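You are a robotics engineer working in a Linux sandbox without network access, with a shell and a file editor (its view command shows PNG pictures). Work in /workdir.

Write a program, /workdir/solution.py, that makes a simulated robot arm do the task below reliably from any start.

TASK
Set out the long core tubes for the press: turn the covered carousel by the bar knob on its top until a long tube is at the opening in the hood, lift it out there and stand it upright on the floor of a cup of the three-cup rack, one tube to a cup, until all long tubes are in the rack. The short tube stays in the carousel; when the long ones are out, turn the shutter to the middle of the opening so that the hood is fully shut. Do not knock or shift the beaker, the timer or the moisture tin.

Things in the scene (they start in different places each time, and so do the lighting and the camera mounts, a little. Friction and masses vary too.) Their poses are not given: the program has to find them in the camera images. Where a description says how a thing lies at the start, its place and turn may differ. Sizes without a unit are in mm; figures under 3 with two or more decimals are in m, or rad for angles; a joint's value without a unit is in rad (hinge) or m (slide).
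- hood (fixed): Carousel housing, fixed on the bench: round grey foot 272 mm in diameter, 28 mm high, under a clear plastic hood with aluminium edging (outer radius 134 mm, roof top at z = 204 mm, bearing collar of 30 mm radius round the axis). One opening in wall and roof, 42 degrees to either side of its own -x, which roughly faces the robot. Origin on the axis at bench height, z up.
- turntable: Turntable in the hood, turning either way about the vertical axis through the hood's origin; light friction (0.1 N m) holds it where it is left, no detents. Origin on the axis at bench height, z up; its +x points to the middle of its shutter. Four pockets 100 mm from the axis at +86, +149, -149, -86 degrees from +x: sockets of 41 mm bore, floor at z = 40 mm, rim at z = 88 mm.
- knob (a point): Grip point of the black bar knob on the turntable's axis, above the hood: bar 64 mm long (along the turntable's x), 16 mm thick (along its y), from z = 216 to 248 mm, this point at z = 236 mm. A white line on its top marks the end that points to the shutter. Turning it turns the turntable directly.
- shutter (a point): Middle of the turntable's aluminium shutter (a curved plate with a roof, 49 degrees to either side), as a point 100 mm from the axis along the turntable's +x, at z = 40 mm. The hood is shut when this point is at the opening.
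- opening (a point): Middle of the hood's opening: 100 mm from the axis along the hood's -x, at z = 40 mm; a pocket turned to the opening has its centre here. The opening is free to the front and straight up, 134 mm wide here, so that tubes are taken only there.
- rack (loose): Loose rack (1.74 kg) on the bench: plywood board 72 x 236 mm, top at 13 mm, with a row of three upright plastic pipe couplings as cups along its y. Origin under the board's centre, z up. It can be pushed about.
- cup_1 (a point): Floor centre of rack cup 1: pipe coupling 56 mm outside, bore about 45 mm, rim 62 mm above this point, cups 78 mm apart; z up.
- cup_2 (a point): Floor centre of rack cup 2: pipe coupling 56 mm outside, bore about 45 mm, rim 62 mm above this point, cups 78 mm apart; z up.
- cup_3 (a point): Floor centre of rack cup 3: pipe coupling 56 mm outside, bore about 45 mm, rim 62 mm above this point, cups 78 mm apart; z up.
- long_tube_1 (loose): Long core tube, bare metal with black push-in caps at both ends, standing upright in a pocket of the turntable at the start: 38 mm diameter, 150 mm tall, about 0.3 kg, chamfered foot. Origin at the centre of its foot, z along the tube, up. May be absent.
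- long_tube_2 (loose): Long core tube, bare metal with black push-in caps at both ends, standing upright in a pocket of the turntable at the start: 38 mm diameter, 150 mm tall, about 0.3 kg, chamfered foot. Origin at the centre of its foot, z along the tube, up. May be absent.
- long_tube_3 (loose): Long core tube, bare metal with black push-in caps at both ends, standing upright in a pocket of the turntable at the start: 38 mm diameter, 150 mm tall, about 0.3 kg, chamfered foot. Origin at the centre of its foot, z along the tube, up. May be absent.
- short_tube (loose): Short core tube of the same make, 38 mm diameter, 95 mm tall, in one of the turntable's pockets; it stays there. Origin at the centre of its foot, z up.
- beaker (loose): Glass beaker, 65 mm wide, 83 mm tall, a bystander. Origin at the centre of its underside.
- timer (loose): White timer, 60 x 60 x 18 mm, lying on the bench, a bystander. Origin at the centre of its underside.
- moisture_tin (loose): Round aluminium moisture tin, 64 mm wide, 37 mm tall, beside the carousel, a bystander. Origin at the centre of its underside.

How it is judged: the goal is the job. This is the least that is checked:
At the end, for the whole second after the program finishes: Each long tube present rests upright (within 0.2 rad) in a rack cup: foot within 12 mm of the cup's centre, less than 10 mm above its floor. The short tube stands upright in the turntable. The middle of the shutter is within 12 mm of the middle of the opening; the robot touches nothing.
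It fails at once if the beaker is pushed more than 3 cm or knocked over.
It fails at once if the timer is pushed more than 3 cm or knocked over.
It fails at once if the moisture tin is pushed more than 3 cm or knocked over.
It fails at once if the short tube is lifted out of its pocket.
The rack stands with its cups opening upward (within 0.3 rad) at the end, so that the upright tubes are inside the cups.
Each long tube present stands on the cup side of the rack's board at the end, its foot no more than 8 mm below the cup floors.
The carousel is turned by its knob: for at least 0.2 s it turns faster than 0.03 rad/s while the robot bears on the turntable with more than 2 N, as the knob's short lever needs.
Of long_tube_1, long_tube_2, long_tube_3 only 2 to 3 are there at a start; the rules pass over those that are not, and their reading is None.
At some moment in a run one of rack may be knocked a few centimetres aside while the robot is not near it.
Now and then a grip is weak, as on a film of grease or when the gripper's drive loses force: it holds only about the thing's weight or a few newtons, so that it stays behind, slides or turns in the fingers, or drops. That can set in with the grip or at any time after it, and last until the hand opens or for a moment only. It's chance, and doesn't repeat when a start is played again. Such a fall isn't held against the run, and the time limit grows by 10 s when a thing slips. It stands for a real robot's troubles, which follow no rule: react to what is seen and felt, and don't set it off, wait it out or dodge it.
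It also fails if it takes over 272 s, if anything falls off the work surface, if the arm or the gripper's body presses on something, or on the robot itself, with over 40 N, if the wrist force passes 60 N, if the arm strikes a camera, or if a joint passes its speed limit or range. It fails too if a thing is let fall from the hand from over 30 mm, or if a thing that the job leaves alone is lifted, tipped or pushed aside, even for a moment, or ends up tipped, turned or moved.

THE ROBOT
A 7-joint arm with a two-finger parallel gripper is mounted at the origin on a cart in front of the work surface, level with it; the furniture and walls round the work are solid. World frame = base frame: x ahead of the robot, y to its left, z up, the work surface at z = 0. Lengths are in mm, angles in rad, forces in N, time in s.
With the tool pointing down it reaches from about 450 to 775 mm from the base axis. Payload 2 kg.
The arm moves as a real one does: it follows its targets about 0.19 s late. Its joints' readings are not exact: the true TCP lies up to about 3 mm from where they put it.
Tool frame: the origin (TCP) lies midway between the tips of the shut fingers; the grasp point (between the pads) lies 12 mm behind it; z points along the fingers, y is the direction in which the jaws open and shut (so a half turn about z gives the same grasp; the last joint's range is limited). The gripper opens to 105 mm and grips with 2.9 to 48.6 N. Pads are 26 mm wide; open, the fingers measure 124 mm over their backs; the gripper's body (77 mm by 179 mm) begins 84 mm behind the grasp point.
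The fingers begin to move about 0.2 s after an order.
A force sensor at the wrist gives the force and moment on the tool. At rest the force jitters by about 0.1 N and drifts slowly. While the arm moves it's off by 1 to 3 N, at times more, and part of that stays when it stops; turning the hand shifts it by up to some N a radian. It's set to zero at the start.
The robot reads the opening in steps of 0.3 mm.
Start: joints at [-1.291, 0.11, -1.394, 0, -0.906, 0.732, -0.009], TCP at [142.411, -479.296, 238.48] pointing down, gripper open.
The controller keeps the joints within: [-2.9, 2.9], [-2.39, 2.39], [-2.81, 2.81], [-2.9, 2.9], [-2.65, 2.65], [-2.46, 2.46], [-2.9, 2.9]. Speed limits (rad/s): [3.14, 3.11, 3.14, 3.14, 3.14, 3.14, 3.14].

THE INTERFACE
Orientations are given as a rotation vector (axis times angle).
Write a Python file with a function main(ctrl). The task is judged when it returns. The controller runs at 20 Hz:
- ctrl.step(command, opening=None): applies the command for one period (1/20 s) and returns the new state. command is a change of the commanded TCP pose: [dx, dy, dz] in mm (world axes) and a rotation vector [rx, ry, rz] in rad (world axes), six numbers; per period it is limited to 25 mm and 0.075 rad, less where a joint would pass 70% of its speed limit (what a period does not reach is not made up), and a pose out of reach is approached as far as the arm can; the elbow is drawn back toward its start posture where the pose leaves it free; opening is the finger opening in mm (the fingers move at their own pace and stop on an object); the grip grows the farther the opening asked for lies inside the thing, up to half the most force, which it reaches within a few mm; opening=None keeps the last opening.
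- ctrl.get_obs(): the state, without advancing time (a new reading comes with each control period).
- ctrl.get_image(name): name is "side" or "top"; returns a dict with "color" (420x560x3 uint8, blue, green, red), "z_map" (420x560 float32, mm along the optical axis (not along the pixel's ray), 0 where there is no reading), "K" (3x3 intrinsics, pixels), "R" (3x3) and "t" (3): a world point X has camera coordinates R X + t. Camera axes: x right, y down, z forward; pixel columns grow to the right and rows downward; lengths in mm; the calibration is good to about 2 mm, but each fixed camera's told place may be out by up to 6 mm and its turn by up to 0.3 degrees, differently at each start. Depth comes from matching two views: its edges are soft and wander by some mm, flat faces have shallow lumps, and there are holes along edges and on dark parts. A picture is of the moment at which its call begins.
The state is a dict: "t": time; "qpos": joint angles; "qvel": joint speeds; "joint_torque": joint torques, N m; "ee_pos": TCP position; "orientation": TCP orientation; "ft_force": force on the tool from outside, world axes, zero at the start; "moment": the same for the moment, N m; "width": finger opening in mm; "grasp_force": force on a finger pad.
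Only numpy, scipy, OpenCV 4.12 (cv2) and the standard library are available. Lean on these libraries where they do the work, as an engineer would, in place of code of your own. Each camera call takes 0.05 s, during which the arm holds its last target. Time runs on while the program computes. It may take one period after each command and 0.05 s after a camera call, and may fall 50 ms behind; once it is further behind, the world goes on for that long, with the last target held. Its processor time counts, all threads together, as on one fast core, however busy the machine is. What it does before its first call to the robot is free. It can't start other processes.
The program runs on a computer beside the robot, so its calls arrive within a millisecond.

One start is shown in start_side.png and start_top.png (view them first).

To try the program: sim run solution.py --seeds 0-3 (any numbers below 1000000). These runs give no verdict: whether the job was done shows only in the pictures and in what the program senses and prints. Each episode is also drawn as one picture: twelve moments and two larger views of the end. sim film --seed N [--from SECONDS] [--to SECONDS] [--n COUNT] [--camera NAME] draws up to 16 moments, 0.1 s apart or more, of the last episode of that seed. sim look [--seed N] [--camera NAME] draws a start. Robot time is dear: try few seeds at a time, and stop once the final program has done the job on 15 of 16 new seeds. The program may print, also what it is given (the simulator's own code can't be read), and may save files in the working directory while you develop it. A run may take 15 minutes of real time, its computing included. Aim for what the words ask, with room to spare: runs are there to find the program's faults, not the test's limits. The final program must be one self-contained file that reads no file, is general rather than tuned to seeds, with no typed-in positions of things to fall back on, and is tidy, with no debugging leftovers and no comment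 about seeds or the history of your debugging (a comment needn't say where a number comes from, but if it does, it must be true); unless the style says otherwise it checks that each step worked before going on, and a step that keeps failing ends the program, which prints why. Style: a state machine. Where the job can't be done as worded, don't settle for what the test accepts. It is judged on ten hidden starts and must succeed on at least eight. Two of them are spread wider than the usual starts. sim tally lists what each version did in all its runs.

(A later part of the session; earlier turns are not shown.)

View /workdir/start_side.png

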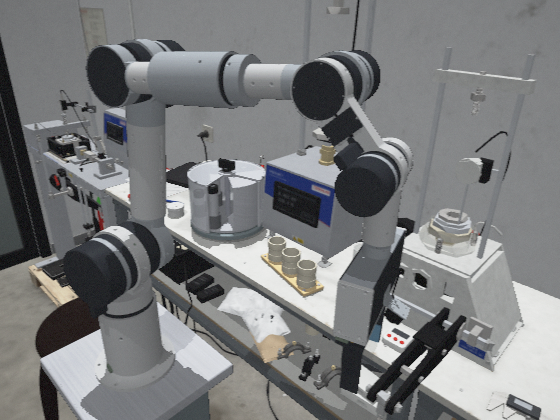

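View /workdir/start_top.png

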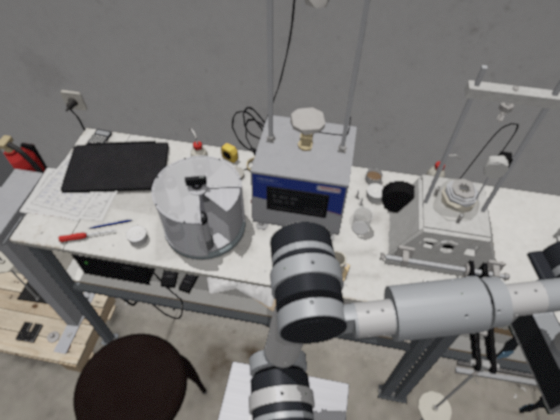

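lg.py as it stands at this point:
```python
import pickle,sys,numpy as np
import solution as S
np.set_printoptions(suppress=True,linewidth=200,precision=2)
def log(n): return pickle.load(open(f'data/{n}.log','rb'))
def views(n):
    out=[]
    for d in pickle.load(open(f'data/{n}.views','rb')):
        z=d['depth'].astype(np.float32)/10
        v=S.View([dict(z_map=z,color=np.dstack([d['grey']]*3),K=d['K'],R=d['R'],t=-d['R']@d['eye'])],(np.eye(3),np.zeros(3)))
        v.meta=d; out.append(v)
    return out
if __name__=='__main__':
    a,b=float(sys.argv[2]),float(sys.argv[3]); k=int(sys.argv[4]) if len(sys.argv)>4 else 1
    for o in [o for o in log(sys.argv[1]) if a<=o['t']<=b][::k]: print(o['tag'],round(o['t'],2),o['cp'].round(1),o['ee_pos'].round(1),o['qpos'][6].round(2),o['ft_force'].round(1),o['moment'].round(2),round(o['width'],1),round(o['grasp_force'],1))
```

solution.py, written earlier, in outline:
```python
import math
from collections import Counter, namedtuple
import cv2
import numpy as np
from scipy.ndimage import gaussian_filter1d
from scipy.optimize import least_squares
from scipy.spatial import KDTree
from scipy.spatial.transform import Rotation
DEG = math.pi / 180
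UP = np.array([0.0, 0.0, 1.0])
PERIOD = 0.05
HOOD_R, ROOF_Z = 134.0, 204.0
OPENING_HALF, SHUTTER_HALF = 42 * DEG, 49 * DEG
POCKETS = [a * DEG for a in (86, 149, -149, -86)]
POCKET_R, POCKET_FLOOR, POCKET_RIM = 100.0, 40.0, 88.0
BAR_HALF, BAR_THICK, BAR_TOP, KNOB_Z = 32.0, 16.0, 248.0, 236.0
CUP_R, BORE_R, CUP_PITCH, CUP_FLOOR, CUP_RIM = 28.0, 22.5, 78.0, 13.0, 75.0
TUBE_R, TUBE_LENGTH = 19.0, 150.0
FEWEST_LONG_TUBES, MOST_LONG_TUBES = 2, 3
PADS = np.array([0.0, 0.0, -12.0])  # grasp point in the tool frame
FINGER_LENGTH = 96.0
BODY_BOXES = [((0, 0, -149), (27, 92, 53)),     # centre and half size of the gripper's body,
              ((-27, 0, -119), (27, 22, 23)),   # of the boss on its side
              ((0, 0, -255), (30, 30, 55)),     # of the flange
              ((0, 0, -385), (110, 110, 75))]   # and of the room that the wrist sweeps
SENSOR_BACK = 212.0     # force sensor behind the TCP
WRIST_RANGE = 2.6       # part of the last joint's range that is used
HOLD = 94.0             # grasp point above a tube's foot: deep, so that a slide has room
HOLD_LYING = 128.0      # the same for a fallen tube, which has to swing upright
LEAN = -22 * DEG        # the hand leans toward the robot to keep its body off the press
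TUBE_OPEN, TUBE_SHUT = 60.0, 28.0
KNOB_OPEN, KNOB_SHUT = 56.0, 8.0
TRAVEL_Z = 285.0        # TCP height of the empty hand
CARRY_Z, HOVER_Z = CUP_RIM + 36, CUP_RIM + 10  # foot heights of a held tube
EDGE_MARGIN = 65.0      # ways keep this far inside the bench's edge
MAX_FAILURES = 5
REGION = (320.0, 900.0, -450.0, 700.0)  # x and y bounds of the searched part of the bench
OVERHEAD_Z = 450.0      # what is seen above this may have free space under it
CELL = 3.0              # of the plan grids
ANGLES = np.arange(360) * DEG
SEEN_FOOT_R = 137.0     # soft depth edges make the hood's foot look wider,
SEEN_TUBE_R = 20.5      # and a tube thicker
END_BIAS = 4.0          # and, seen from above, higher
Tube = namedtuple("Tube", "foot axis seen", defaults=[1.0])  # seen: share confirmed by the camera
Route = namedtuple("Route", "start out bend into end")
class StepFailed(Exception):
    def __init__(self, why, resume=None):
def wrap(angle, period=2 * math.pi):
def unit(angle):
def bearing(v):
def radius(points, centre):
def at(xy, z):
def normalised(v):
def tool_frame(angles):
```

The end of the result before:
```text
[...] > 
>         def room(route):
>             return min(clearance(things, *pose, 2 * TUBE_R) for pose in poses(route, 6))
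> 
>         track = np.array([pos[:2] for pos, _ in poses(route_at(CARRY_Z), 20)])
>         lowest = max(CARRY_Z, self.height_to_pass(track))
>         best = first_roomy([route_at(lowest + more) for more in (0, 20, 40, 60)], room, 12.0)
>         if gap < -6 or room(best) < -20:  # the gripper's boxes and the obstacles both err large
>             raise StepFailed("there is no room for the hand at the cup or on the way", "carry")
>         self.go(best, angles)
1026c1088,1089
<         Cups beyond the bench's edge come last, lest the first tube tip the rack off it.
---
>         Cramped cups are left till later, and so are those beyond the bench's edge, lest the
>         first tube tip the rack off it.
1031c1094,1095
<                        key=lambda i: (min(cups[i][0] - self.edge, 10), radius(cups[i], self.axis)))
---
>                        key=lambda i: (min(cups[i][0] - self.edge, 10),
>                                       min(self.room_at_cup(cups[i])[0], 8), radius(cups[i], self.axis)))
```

```bash
cd /workdir && md5sum solution.py && sim run solution.py --seeds 412,210,211,212
```

```text
c44361819d540e810809d7dd45b3bbae  solution.py
seed 412: ran (63.81 s, 2.96 s of it while the program computed)
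  peaks (forces smoothed over 0.04 s; joint_speed as a share of its limit): {'wrist_N': 8.22, 'joint_speed': 0.44}
  printed:
    [   0.6 s] carousel at [578. 392.], opening at -122 deg, shutter -17 deg from it
    [  13.4 s] pocket at -86 deg: long
    [  36.3 s] a tube stands in cup 3
    [  48.2 s] pocket at -149 deg: long
    [  58.8 s] carry: there is no room for the hand at the cup or on the way
    [  59.8 s] carry: there is no room for the hand at the cup or on the way
    [  60.6 s] carry: there is no room for the hand at the cup or on the way
    [  61.6 s] carry: there is no room for the hand at the cup or on the way
    [  62.5 s] carry: there is no room for the hand at the cup or on the way
    [  62.5 s] giving up, because 'carry' keeps failing: there is no room for the hand at the cup or on the way
seed 210: ran (118.53 s, 0.63 s of it while the program computed)
  peaks (forces smoothed over 0.04 s; joint_speed as a share of its limit): {'wrist_N': 11.57, 'joint_speed': 0.46}
  printed:
    [   0.7 s] carousel at [576. 399.], opening at -113 deg, shutter 28 deg from it
    [  14.3 s] pocket at 86 deg: long
    [  36.2 s] a tube stands in cup 1
    [  46.9 s] pocket at 149 deg: short
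    [  49.7 s] pocket at 211 deg: long
    [  70.7 s] a tube stands in cup 2
    [  81.1 s] pocket at 274 deg: long
    [ 102.0 s] a tube stands in cup 3
    [ 117.2 s] done: 3 long tubes are in the rack and the hood is shut
seed 211: ran (87.63 s, 0.33 s of it while the program computed)
  peaks (forces smoothed over 0.04 s; joint_speed as a share of its limit): {'wrist_N': 18.18, 'joint_speed': 0.44}
  printed:
    [   0.7 s] carousel at [570. 381.], opening at -114 deg, shutter 36 deg from it
    [  13.8 s] pocket at 86 deg: short
    [  16.6 s] pocket at 149 deg: long
    [  36.9 s] a tube stands in cup 2
    [  47.0 s] pocket at 211 deg: empty
    [  49.8 s] pocket at 274 deg: long
    [  71.4 s] a tube stands in cup 3
    [  86.3 s] done: 2 long tubes are in the rack and the hood is shut
seed 212: ran (116.69 s, 0.74 s of it while the program computed)
  peaks (forces smoothed over 0.04 s; joint_speed as a share of its limit): {'wrist_N': 12.01, 'joint_speed': 0.44}
  printed:
    [   0.7 s] carousel at [576. 375.], opening at -110 deg, shutter 46 deg from it
    [  13.1 s] pocket at 86 deg: long
    [  34.3 s] a tube stands in cup 1
    [  45.3 s] pocket at 149 deg: long
    [  65.6 s] a tube stands in cup 2
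    [  75.6 s] pocket at 211 deg: short
    [  78.4 s] pocket at 274 deg: long
    [ 100.5 s] a tube stands in cup 3
    [ 115.4 s] done: 3 long tubes are in the rack and the hood is shut
seed 210 drawn, picture: /workdir/pics/film_68_210.png
seed 211 drawn, picture: /workdir/pics/film_68_211.png
seed 212 drawn, picture: /workdir/pics/film_68_212.png
seed 412 drawn, picture: /workdir/pics/film_68_412.png
4 run
```

```bash
cd /workdir && sim run solution.py --seeds 213-216
```

View /workdir/pics/film_68_211.png

```text
seed 213: ran (119.94 s, 0.74 s of it while the program computed)
  peaks (forces smoothed over 0.04 s; joint_speed as a share of its limit): {'wrist_N': 10.49, 'joint_speed': 0.45}
  printed:
    [   0.7 s] carousel at [572. 403.], opening at -117 deg, shutter -12 deg from it
    [  13.8 s] pocket at -86 deg: long
    [  35.8 s] a tube stands in cup 1
    [  47.2 s] pocket at -149 deg: short
    [  50.0 s] pocket at -211 deg: long
    [  70.6 s] a tube stands in cup 2
    [  80.7 s] pocket at -274 deg: long
    [ 102.2 s] a tube stands in cup 3
    [ 118.6 s] done: 3 long tubes are in the rack and the hood is shut
seed 214: ran (100.15 s, 0.35 s of it while the program computed)
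  peaks (forces smoothed over 0.04 s; joint_speed as a share of its limit): {'wrist_N': 9.82, 'joint_speed': 0.49}
  printed:
    [   0.7 s] carousel at [559. 385.], opening at -105 deg, shutter -16 deg from it
    [  13.6 s] pocket at -86 deg: short
    [  16.4 s] pocket at -149 deg: empty
    [  28.7 s] pocket at -211 deg: long
    [  49.6 s] a tube stands in cup 1
    [  60.0 s] pocket at -274 deg: long
    [  82.2 s] a tube stands in cup 2
    [  98.8 s] done: 2 long tubes are in the rack and the hood is shut
seed 215: ran (118.47 s, 0.97 s of it while the program computed)
  peaks (forces smoothed over 0.04 s; joint_speed as a share of its limit): {'wrist_N': 11.44, 'joint_speed': 0.46}
  printed:
    [   0.7 s] carousel at [586. 367.], opening at -108 deg, shutter 34 deg from it
    [  13.8 s] pocket at 86 deg: long
    [  35.0 s] a tube stands in cup 1
    [  46.0 s] pocket at 149 deg: long
    [  67.1 s] a tube stands in cup 2
    [  78.0 s] pocket at 211 deg: long
    [  99.5 s] a tube stands in cup 3
    [ 117.2 s] done: 3 long tubes are in the rack and the hood is shut
seed 216: ran (126.57 s, 1.18 s of it while the program computed)
  peaks (forces smoothed over 0.04 s; joint_speed as a share of its limit): {'wrist_N': 14.28, 'joint_speed': 0.47}
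  printed:
    [   0.7 s] carousel at [584. 405.], opening at -115 deg, shutter 30 deg from it
    [  14.3 s] pocket at 86 deg: long
    [  31.4 s] insert: the rack has moved
    [  42.6 s] a tube stands in cup 1
    [  53.6 s] pocket at 149 deg: long
    [  75.3 s] a tube stands in cup 2
    [  85.9 s] pocket at 211 deg: long
    [ 107.5 s] a tube stands in cup 3
    [ 125.3 s] done: 3 long tubes are in the rack and the hood is shut
seed 213 drawn, picture: /workdir/pics/film_72_213.png
seed 214 drawn, picture: /workdir/pics/film_72_214.png
seed 215 drawn, picture: /workdir/pics/film_72_215.png
seed 216 drawn, picture: /workdir/pics/film_72_216.png
4 run
```

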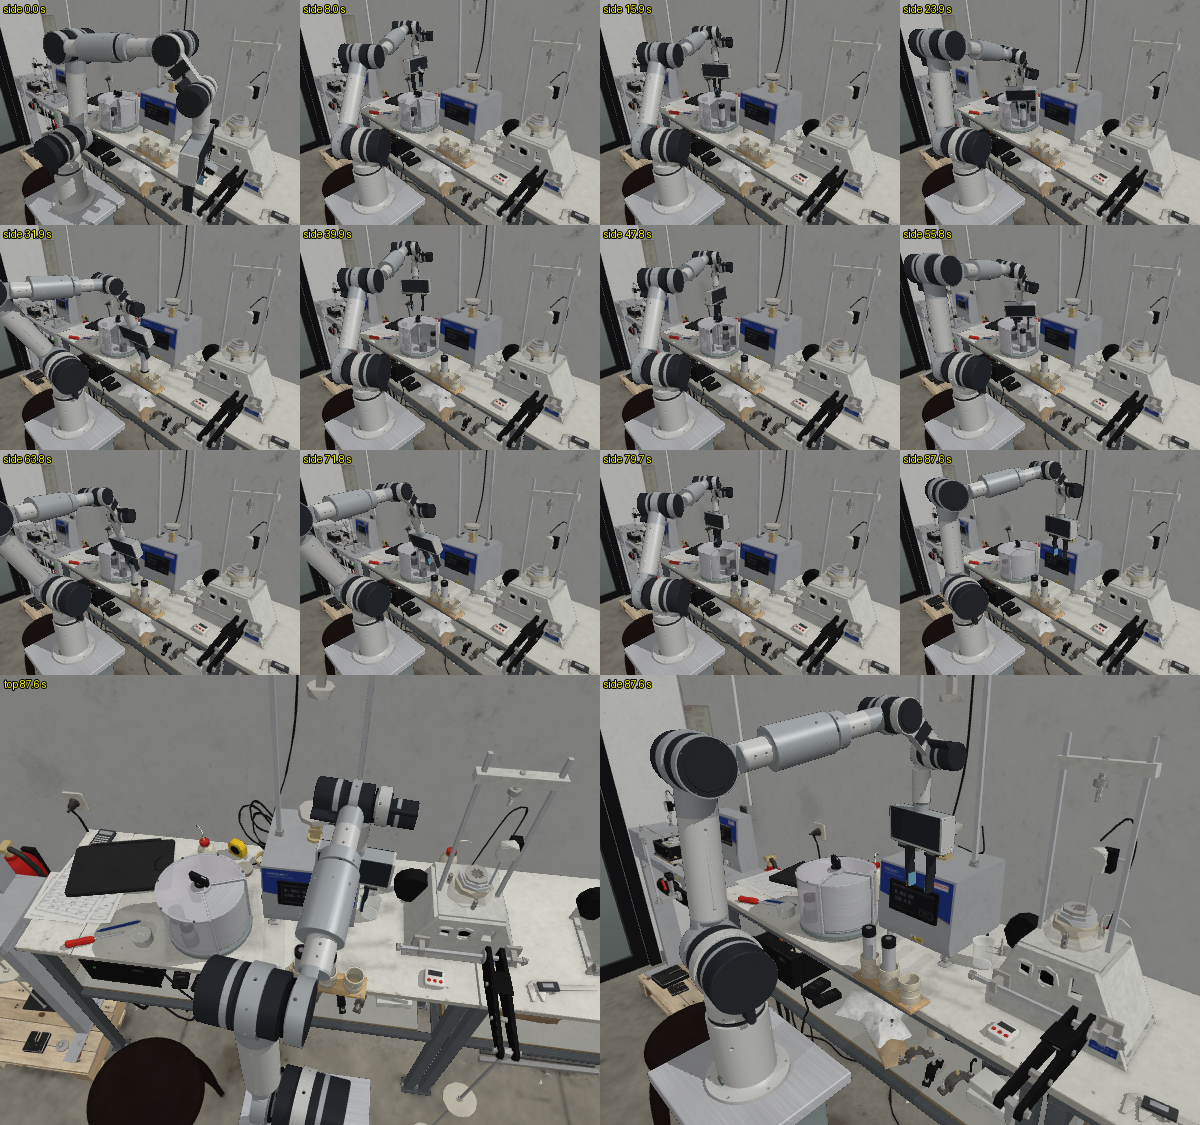

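```bash
cd /workdir && sim run solution.py --seeds 217-220
```

```text
seed 217: ran (129.96 s, 1.01 s of it while the program computed)
  peaks (forces smoothed over 0.04 s; joint_speed as a share of its limit): {'wrist_N': 15.04, 'joint_speed': 0.46}
  printed:
    [   0.7 s] carousel at [582. 411.], opening at -113 deg, shutter 51 deg from it
    [  13.0 s] pocket at 86 deg: long
    [  36.8 s] a tube stands in cup 1
    [  47.8 s] pocket at 149 deg: short
    [  50.6 s] pocket at 211 deg: long
    [  71.9 s] a tube stands in cup 2
    [  82.3 s] pocket at 274 deg: long
    [ 102.1 s] insert: the tube went down beside the cup
    [ 113.4 s] a tube stands in cup 3
    [ 128.7 s] done: 3 long tubes are in the rack and the hood is shut
seed 218: ran (95.52 s, 0.87 s of it while the program computed)
  peaks (forces smoothed over 0.04 s; joint_speed as a share of its limit): {'wrist_N': 13.39, 'joint_speed': 0.51}
  printed:
    [   0.6 s] carousel at [587. 396.], opening at -112 deg, shutter -9 deg from it
    [  13.8 s] pocket at -86 deg: long
    [  38.5 s] a tube stands in cup 1
    [  50.4 s] pocket at -149 deg: short
    [  53.1 s] pocket at -211 deg: long
    [  75.3 s] a tube stands in cup 2
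    [  86.3 s] pocket at -274 deg: empty
    [  94.2 s] done: 2 long tubes are in the rack and the hood is shut
seed 219: ran (90.86 s, 0.61 s of it while the program computed)
  peaks (forces smoothed over 0.04 s; joint_speed as a share of its limit): {'wrist_N': 17.88, 'joint_speed': 0.5}
  printed:
    [   0.7 s] carousel at [578. 378.], opening at -104 deg, shutter -3 deg from it
    [  14.0 s] pocket at -86 deg: empty
    [  16.8 s] pocket at -149 deg: long
    [  39.4 s] a tube stands in cup 1
    [  50.4 s] pocket at -211 deg: long
    [  71.1 s] a tube stands in cup 2
    [  81.7 s] pocket at -274 deg: short
    [  89.6 s] done: 2 long tubes are in the rack and the hood is shut
seed 220: ran (93.35 s, 0.65 s of it while the program computed)
  peaks (forces smoothed over 0.04 s; joint_speed as a share of its limit): {'wrist_N': 16.38, 'joint_speed': 0.41}
  printed:
    [   0.7 s] carousel at [584. 368.], opening at -107 deg, shutter 78 deg from it
    [  15.3 s] pocket at 86 deg: empty
    [  18.1 s] pocket at 149 deg: long
    [  38.9 s] a tube stands in cup 1
    [  50.0 s] pocket at 211 deg: short
    [  52.8 s] pocket at 274 deg: long
    [  76.2 s] a tube stands in cup 2
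    [  92.0 s] done: 2 long tubes are in the rack and the hood is shut
seed 217 drawn, picture: /workdir/pics/film_76_217.png
seed 218 drawn, picture: /workdir/pics/film_76_218.png
seed 219 drawn, picture: /workdir/pics/film_76_219.png
seed 220 drawn, picture: /workdir/pics/film_76_220.png
4 run
```

```bash
cd /workdir && sim film --seed 217 --from 95.5 --to 106 --n 16; sim run solution.py --seeds 221-225
```

```text
picture: /workdir/pics/part_9_217.png
seed 221: ran (91.26 s, 0.56 s of it while the program computed)
  peaks (forces smoothed over 0.04 s; joint_speed as a share of its limit): {'wrist_N': 16.1, 'joint_speed': 0.47}
  printed:
    [   0.7 s] carousel at [569. 375.], opening at -109 deg, shutter 3 deg from it
    [  15.6 s] pocket at 86 deg: long
    [  36.9 s] a tube stands in cup 1
    [  47.7 s] pocket at 149 deg: empty
    [  50.5 s] pocket at 211 deg: long
    [  71.8 s] a tube stands in cup 2
    [  82.2 s] pocket at 274 deg: short
    [  90.0 s] done: 2 long tubes are in the rack and the hood is shut
seed 222: ran (40.69 s, 0.64 s of it while the program computed)
  peaks (forces smoothed over 0.04 s; joint_speed as a share of its limit): {'wrist_N': 7.27, 'joint_speed': 0.47}
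  printed:
    [   0.7 s] carousel at [566. 403.], opening at -108 deg, shutter 34 deg from it
    [  13.9 s] pocket at 86 deg: long
    [  34.8 s] insert: the rack is not seen
    [  37.2 s] align: the rack is not seen
    [  37.7 s] align: the rack is not seen
    [  38.2 s] align: the rack is not seen
    [  38.8 s] align: the rack is not seen
    [  39.4 s] align: the rack is not seen
    [  39.4 s] giving up, because 'align' keeps failing: the rack is not seen
seed 223: ran (99.08 s, 0.63 s of it while the program computed)
  peaks (forces smoothed over 0.04 s; joint_speed as a share of its limit): {'wrist_N': 17.91, 'joint_speed': 0.45}
  printed:
    [   0.7 s] carousel at [584. 390.], opening at -122 deg, shutter 50 deg from it
    [  13.2 s] pocket at 86 deg: long
    [  35.5 s] a tube stands in cup 1
    [  46.5 s] pocket at 149 deg: long
    [  67.2 s] a tube stands in cup 2
    [  77.4 s] pocket at 211 deg: short
    [  80.2 s] pocket at 274 deg: empty
    [  97.8 s] done: 2 long tubes are in the rack and the hood is shut
seed 224: ran (91.42 s, 0.57 s of it while the program computed)
  peaks (forces smoothed over 0.04 s; joint_speed as a share of its limit): {'wrist_N': 18.3, 'joint_speed': 0.49}
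  printed:
    [   0.7 s] carousel at [568. 377.], opening at -124 deg, shutter 71 deg from it
    [  15.8 s] pocket at 86 deg: short
    [  18.6 s] pocket at 149 deg: long
    [  39.9 s] a tube stands in cup 1
    [  50.8 s] pocket at 211 deg: long
    [  71.7 s] a tube stands in cup 2
    [  82.1 s] pocket at 274 deg: empty
    [  90.1 s] done: 2 long tubes are in the rack and the hood is shut
seed 225: ran (121.97 s, 1.07 s of it while the program computed)
  peaks (forces smoothed over 0.04 s; joint_speed as a share of its limit): {'wrist_N': 11.74, 'joint_speed': 0.44}
  printed:
    [   0.7 s] carousel at [576. 385.], opening at -124 deg, shutter 53 deg from it
    [  13.1 s] pocket at 86 deg: long
    [  36.6 s] a tube stands in cup 1
    [  48.1 s] pocket at 149 deg: long
    [  69.4 s] a tube stands in cup 2
    [  80.4 s] pocket at 211 deg: short
    [  83.2 s] pocket at 274 deg: long
    [ 105.1 s] a tube stands in cup 3
    [ 120.7 s] done: 3 long tubes are in the rack and the hood is shut
seed 221 drawn, picture: /workdir/pics/film_81_221.png
seed 222 drawn, picture: /workdir/pics/film_81_222.png
seed 223 drawn, picture: /workdir/pics/film_81_223.png
seed 224 drawn, picture: /workdir/pics/film_81_224.png
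seed 225 drawn, picture: /workdir/pics/film_81_225.png
5 run
```

```bash
cd /workdir && sim film --seed 222 --from 28 --to 35.5 --n 16; python3 - <<'E'
import cv2,numpy as np,glob
ims=[]
for s in range(210,226):
    f=sorted(glob.glob(f'pics/film_*_{s}.png'))[-1]; im=cv2.imread(f)
    a=cv2.resize(im[820:1040,740:1040],None,fx=1.3,fy=1.3); cv2.putText(a,str(s),(3,20),0,0.7,(0,255,255),2); ims.append(a)
cv2.imwrite('/tmp/ends.png',np.vstack([np.hstack(ims[i:i+4]) for i in range(0,16,4)]))
E
```

View /workdir/pics/part_9_217.png

View /workdir/pics/part_10_222.png

View /tmp/ends.png

```text
picture: /workdir/pics/part_10_222.png
```

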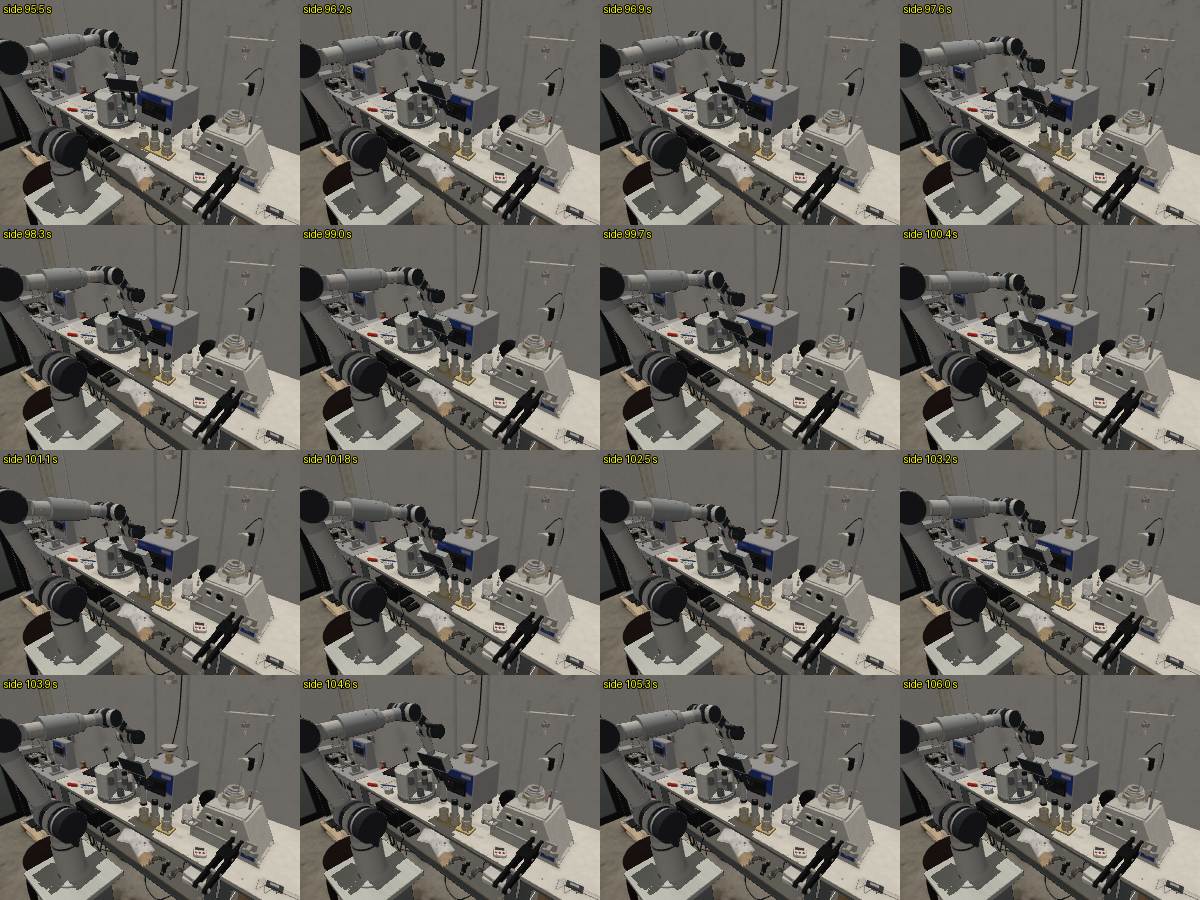

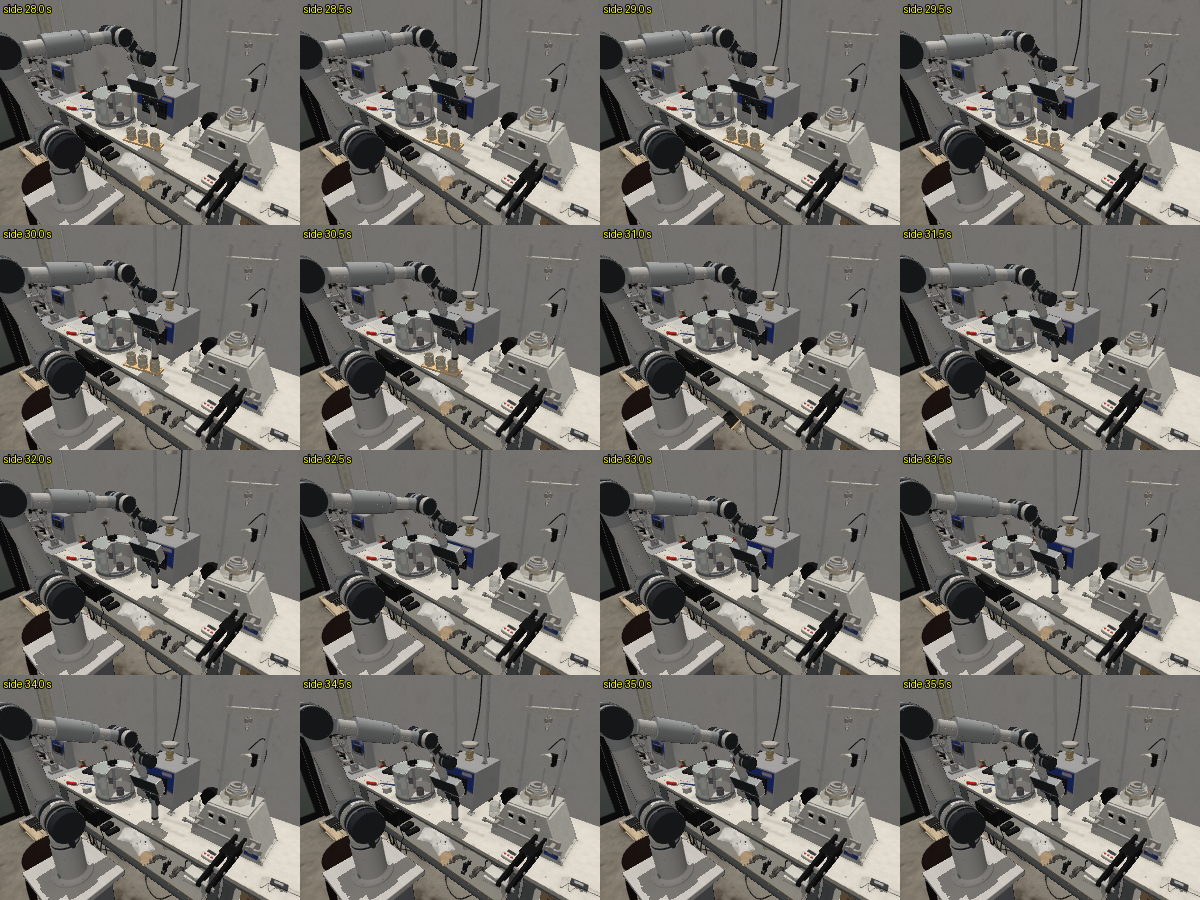

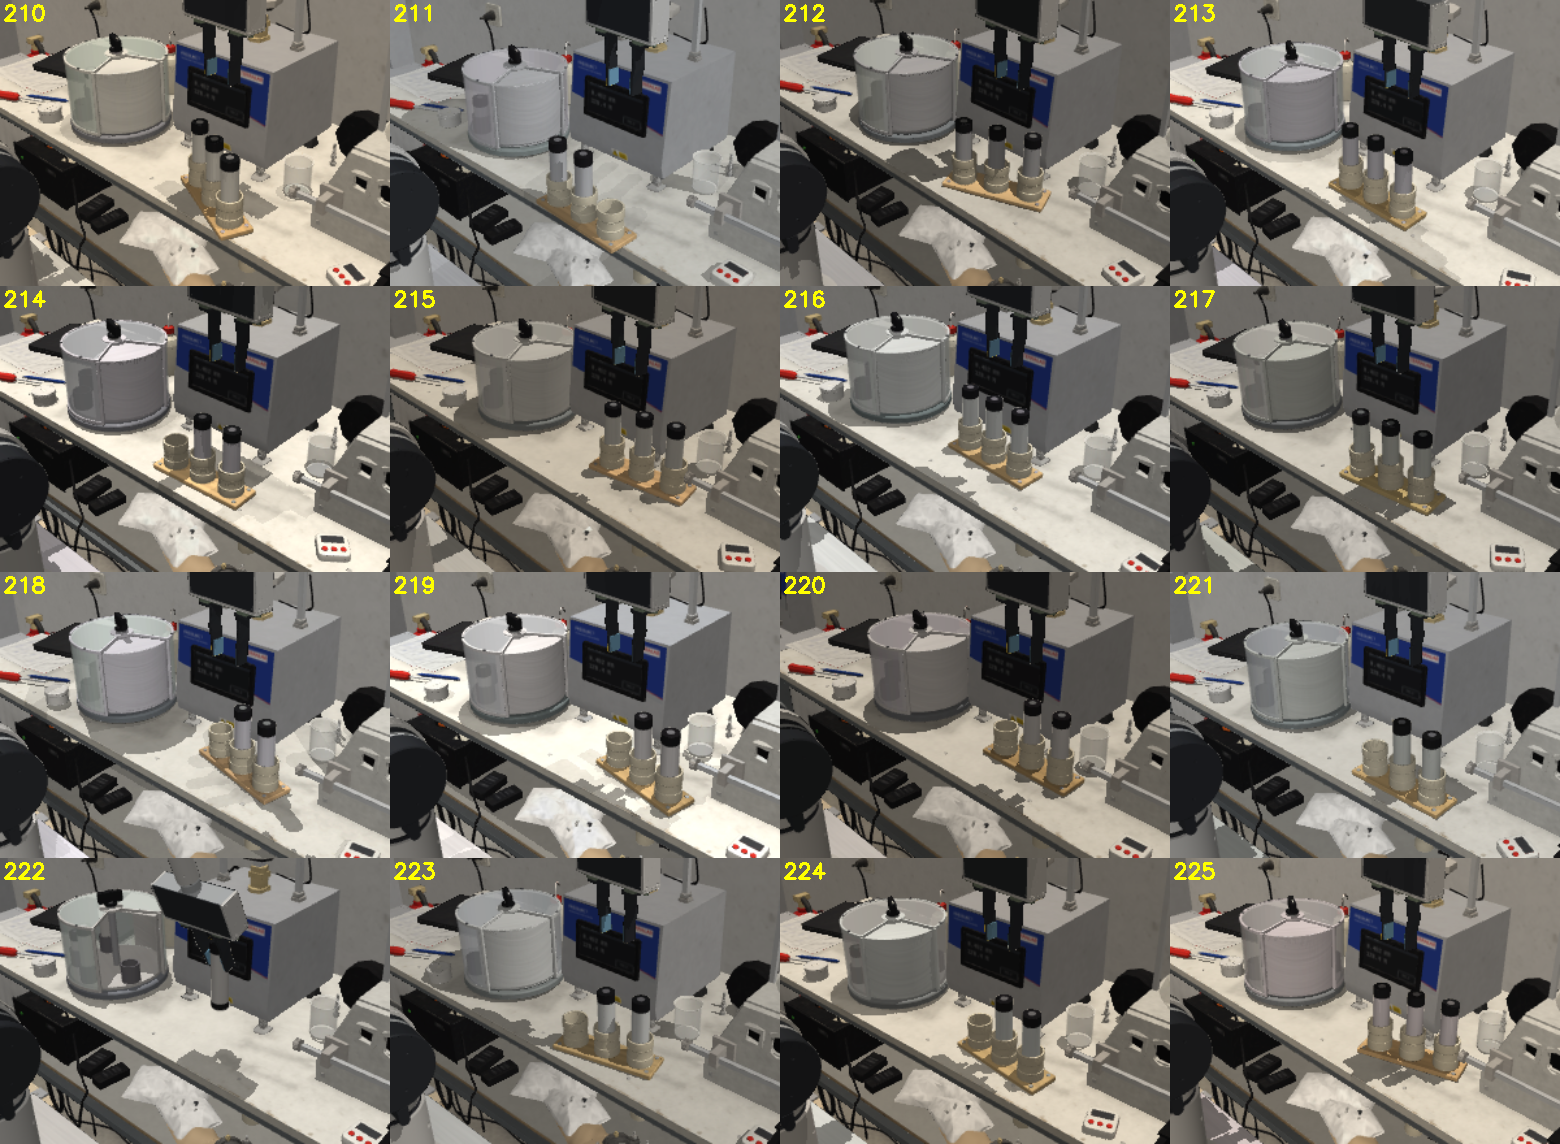

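```bash
cd /workdir && cat > fc.py <<'E'

_fc = Job.foot_is_at_cup
def _f2(self):
    r=_fc(self); print('    at_cup',round(self.arm.obs['t'],1),r,self.held.foot.round(1),cups_of(self.rack)[self.cup].round(1),self.rack.round(2)); return r
Job.foot_is_at_cup=_f2
E
cat solution.py hook.py fc.py > dev.py; sim run dev.py --seeds 217
```

```text
seed 217: ran (122.08 s, 1.63 s of it while the program computed)
  peaks (forces smoothed over 0.04 s; joint_speed as a share of its limit): {'wrist_N': 12.65, 'joint_speed': 0.46}
  printed:
    LOG data/r767f
    [   0.7 s] carousel at [582. 411.], opening at -113 deg, shutter 51 deg from it
    [  13.0 s] pocket at 86 deg: long
        at_cup 30.3 True [ 486.3 -177.1   85.9] [ 485.6 -176.9] [478.12 -99.27   1.67]
        at_cup 34.7 True [ 486.6 -177.4   13.4] [ 485.7 -176.7] [478.16 -99.02   1.67]
    [  36.9 s] a tube stands in cup 1
    [  48.0 s] pocket at 149 deg: short
    [  50.7 s] pocket at 211 deg: long
        at_cup 65.8 True [483.1 -48.5  85.8] [483.3 -47.1] [483.29 -47.1    1.66]
        at_cup 70.2 True [483.4 -46.7  13.1] [483.2 -47. ] [483.16 -46.96   1.67]
    [  72.3 s] a tube stands in cup 2
    [  82.7 s] pocket at 274 deg: long
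        at_cup 98.7 True [476.1  30.6  85.8] [475.7  30.7] [482.89 -46.92   1.66]
        at_cup 103.1 True [476.3  30.9  13.2] [475.2  30.8] [482.92 -46.78   1.67]
    [ 105.4 s] a tube stands in cup 3
    [ 120.7 s] done: 3 long tubes are in the rack and the hood is shut
seed 217 drawn, picture: /workdir/pics/film_82_217.png
1 run
```

```bash
cd /workdir && cat > rk3.py <<'E'
from lg import *
from solution import *
import glob,os
def past(view,place,z=17,th=9):
    toward = bearing(view.eye[:2] - place)
    walls = [[at(place + r * unit(toward + a * DEG), CUP_RIM - z) for a in range(-40, 41, 10)] for r in (CUP_R, -BORE_R)]
    return view.beyond(np.array(walls))
rows=[];al=[]
for f in sorted(glob.glob('data/*.views')):
    n=os.path.basename(f)[:-6]; last=None
    for v in views(n):
        if v.meta['cam']!='side' or v.meta['tag'] not in('carry','align','insert','release','check'): continue
        try: last=find_rack(v,last)
        except StepFailed: continue
        b=np.array([past(v,c) for c in cups_of(last)])
        m=(b>9).mean(2); third=np.sort(np.nan_to_num(b,nan=-99),2)[:,:,-3]
        sup=[fit_rack(v,at(c,last[2]))[1] for c in cups_of(last)]
        rows.append([third[:,0].max(),third[:,1].max()])
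        al.append(sup[0]>0 or sup[2]>0)
        if m.max()>0.1 or n=='r767f': print(n,v.meta['tag'],round(v.meta['t'],1),m.round(2).tolist(),third.round(1).tolist(),sup)
print(np.percentile(rows,[50,90,99,100],axis=0),np.mean(al),len(al))
E
python3 rk3.py
```

```text
r485f insert 47.8 [[0.0, 0.0], [0.0, 0.0], [0.11, 0.0]] [[-0.3, -0.5], [1.3, 2.1], [3.8, 1.3]] [0, np.int64(580), 0]
r767f carry 24.5 [[0.0, 0.0], [0.0, 0.0], [0.0, 0.0]] [[0.2, 2.2], [1.6, 0.6], [0.3, 1.6]] [0, np.int64(813), 0]
r767f align 28.6 [[0.0, 0.0], [0.0, 0.0], [0.0, 0.0]] [[1.0, 1.5], [2.9, 1.3], [1.6, 0.5]] [0, np.int64(841), 0]
r767f insert 30.4 [[0.0, 0.0], [0.0, 0.0], [0.0, 0.0]] [[-0.7, -10.7], [4.1, 1.3], [1.2, 0.9]] [0, np.int64(777), 0]
r767f insert 34.8 [[0.0, 0.0], [0.0, 0.0], [0.0, 0.0]] [[2.0, -39.9], [0.7, 2.9], [2.2, -0.1]] [0, np.int64(747), 0]
r767f release 36.7 [[0.0, 0.0], [0.0, 0.0], [0.0, 0.0]] [[1.5, -42.6], [-2.6, 2.8], [-0.8, 1.7]] [0, np.int64(712), 0]
r767f carry 60.6 [[0.0, 0.0], [0.0, 0.0], [0.0, 0.0]] [[1.1, -41.9], [-1.6, 2.8], [-0.1, 3.5]] [0, np.int64(712), 0]
r767f align 64.1 [[0.0, 0.0], [0.0, 0.0], [0.0, 0.0]] [[2.3, -41.1], [-2.7, 1.1], [-1.1, 2.1]] [0, np.int64(711), 0]
r767f insert 65.9 [[0.0, 0.0], [0.0, 0.0], [0.0, 0.0]] [[1.8, -41.4], [-1.1, 0.1], [1.2, 1.2]] [0, np.int64(673), 0]
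r767f insert 70.3 [[0.0, 0.0], [0.0, 0.0], [0.0, 0.0]] [[3.7, -43.0], [0.1, -40.2], [-0.9, 2.8]] [0, np.int64(653), 0]
r767f release 72.1 [[0.0, 0.0], [0.0, 0.0], [0.0, 0.0]] [[0.2, -44.5], [-1.4, -42.5], [0.2, 2.7]] [0, np.int64(665), 0]
r767f carry 94.0 [[0.0, 0.0], [0.0, 0.0], [0.0, 0.0]] [[1.6, -41.1], [-1.4, -40.0], [-0.1, 0.0]] [0, np.int64(641), 0]
r767f align 97.1 [[0.0, 0.0], [0.0, 0.0], [0.0, 0.0]] [[0.5, -39.4], [-3.2, -42.3], [-0.7, 1.6]] [0, np.int64(657), 0]
r767f insert 98.8 [[0.0, 0.0], [0.0, 0.0], [0.0, 0.0]] [[0.9, -42.4], [-1.9, -39.9], [1.2, 0.1]] [0, np.int64(636), 0]
r767f insert 103.2 [[0.0, 0.0], [0.0, 0.0], [0.0, 0.0]] [[1.1, -44.3], [-1.6, -39.1], [-0.4, -41.0]] [0, np.int64(598), 0]
r767f release 105.1 [[0.0, 0.0], [0.0, 0.0], [0.0, 0.0]] [[0.3, -42.5], [-1.5, -39.7], [0.3, -43.2]] [0, np.int64(592), 0]
r767f check 120.6 [[0.0, 0.0], [0.0, 0.0], [0.0, 0.0]] [[1.3, -43.0], [-2.8, -39.4], [0.1, -40.4]] [0, np.int64(610), 0]
[[1.22 1.89]
 [2.23 3.45]
 [3.57 4.63]
 [4.06 4.92]] 0.0 261
```

```bash
cd /workdir && md5sum solution.py && python3 -m pyflakes solution.py; grep -nE "seed|DBG|open\(['\"]|pickle|TODO" solution.py; wc -l solution.py; sim tally | tail -25
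```

```text
c44361819d540e810809d7dd45b3bbae  solution.py
1278 solution.py
versions 1-10: 32 runs
version 11, dev.py: 4 runs, on seeds 5,14-15,17; peak wrist force 15 N, highest fall 34 mm, largest shift of a thing to be left alone 0 mm
version 12, dev.py: 4 runs, on seeds 20-23; peak wrist force 14 N, highest fall 809 mm, largest shift of a thing to be left alone 0 mm
version 13, dev.py: 2 runs, on seeds 24-25; peak wrist force 19 N, highest fall 0 mm, largest shift of a thing to be left alone 0 mm
version 14, solution.py: 8 runs, on seeds 100-107; peak wrist force 17 N, highest fall 790 mm, largest shift of a thing to be left alone 0 mm
version 15, dev.py: 1 runs, on seeds 104; peak wrist force 10 N, highest fall 790 mm, largest shift of a thing to be left alone 0 mm
version 16, dev.py: 1 runs, on seeds 107; peak wrist force 13 N, highest fall 0 mm, largest shift of a thing to be left alone 0 mm
version 17, solution.py: 4 runs, on seeds 200-203; peak wrist force 16 N, highest fall 0 mm, largest shift of a thing to be left alone 0 mm
version 18, dev.py: 1 runs, on seeds 201; peak wrist force 12 N, highest fall 0 mm, largest shift of a thing to be left alone 0 mm
version 19, dev.py: 4 runs, on seeds 201,412,435,494; peak wrist force 47 N, highest fall 0 mm, largest shift of a thing to be left alone 0 mm
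version 20, dev.py: 3 runs, on seeds 201,412,435; peak wrist force 14 N, highest fall 0 mm, largest shift of a thing to be left alone 0 mm
version 21, solution.py as it stands: 17 runs, on seeds 210-225,412; peak wrist force 18 N, highest fall 780 mm, largest shift of a thing to be left alone 0 mm
version 22, dev.py: 1 runs, on seeds 217; peak wrist force 13 N, highest fall 0 mm, largest shift of a thing to be left alone 0 mm
```

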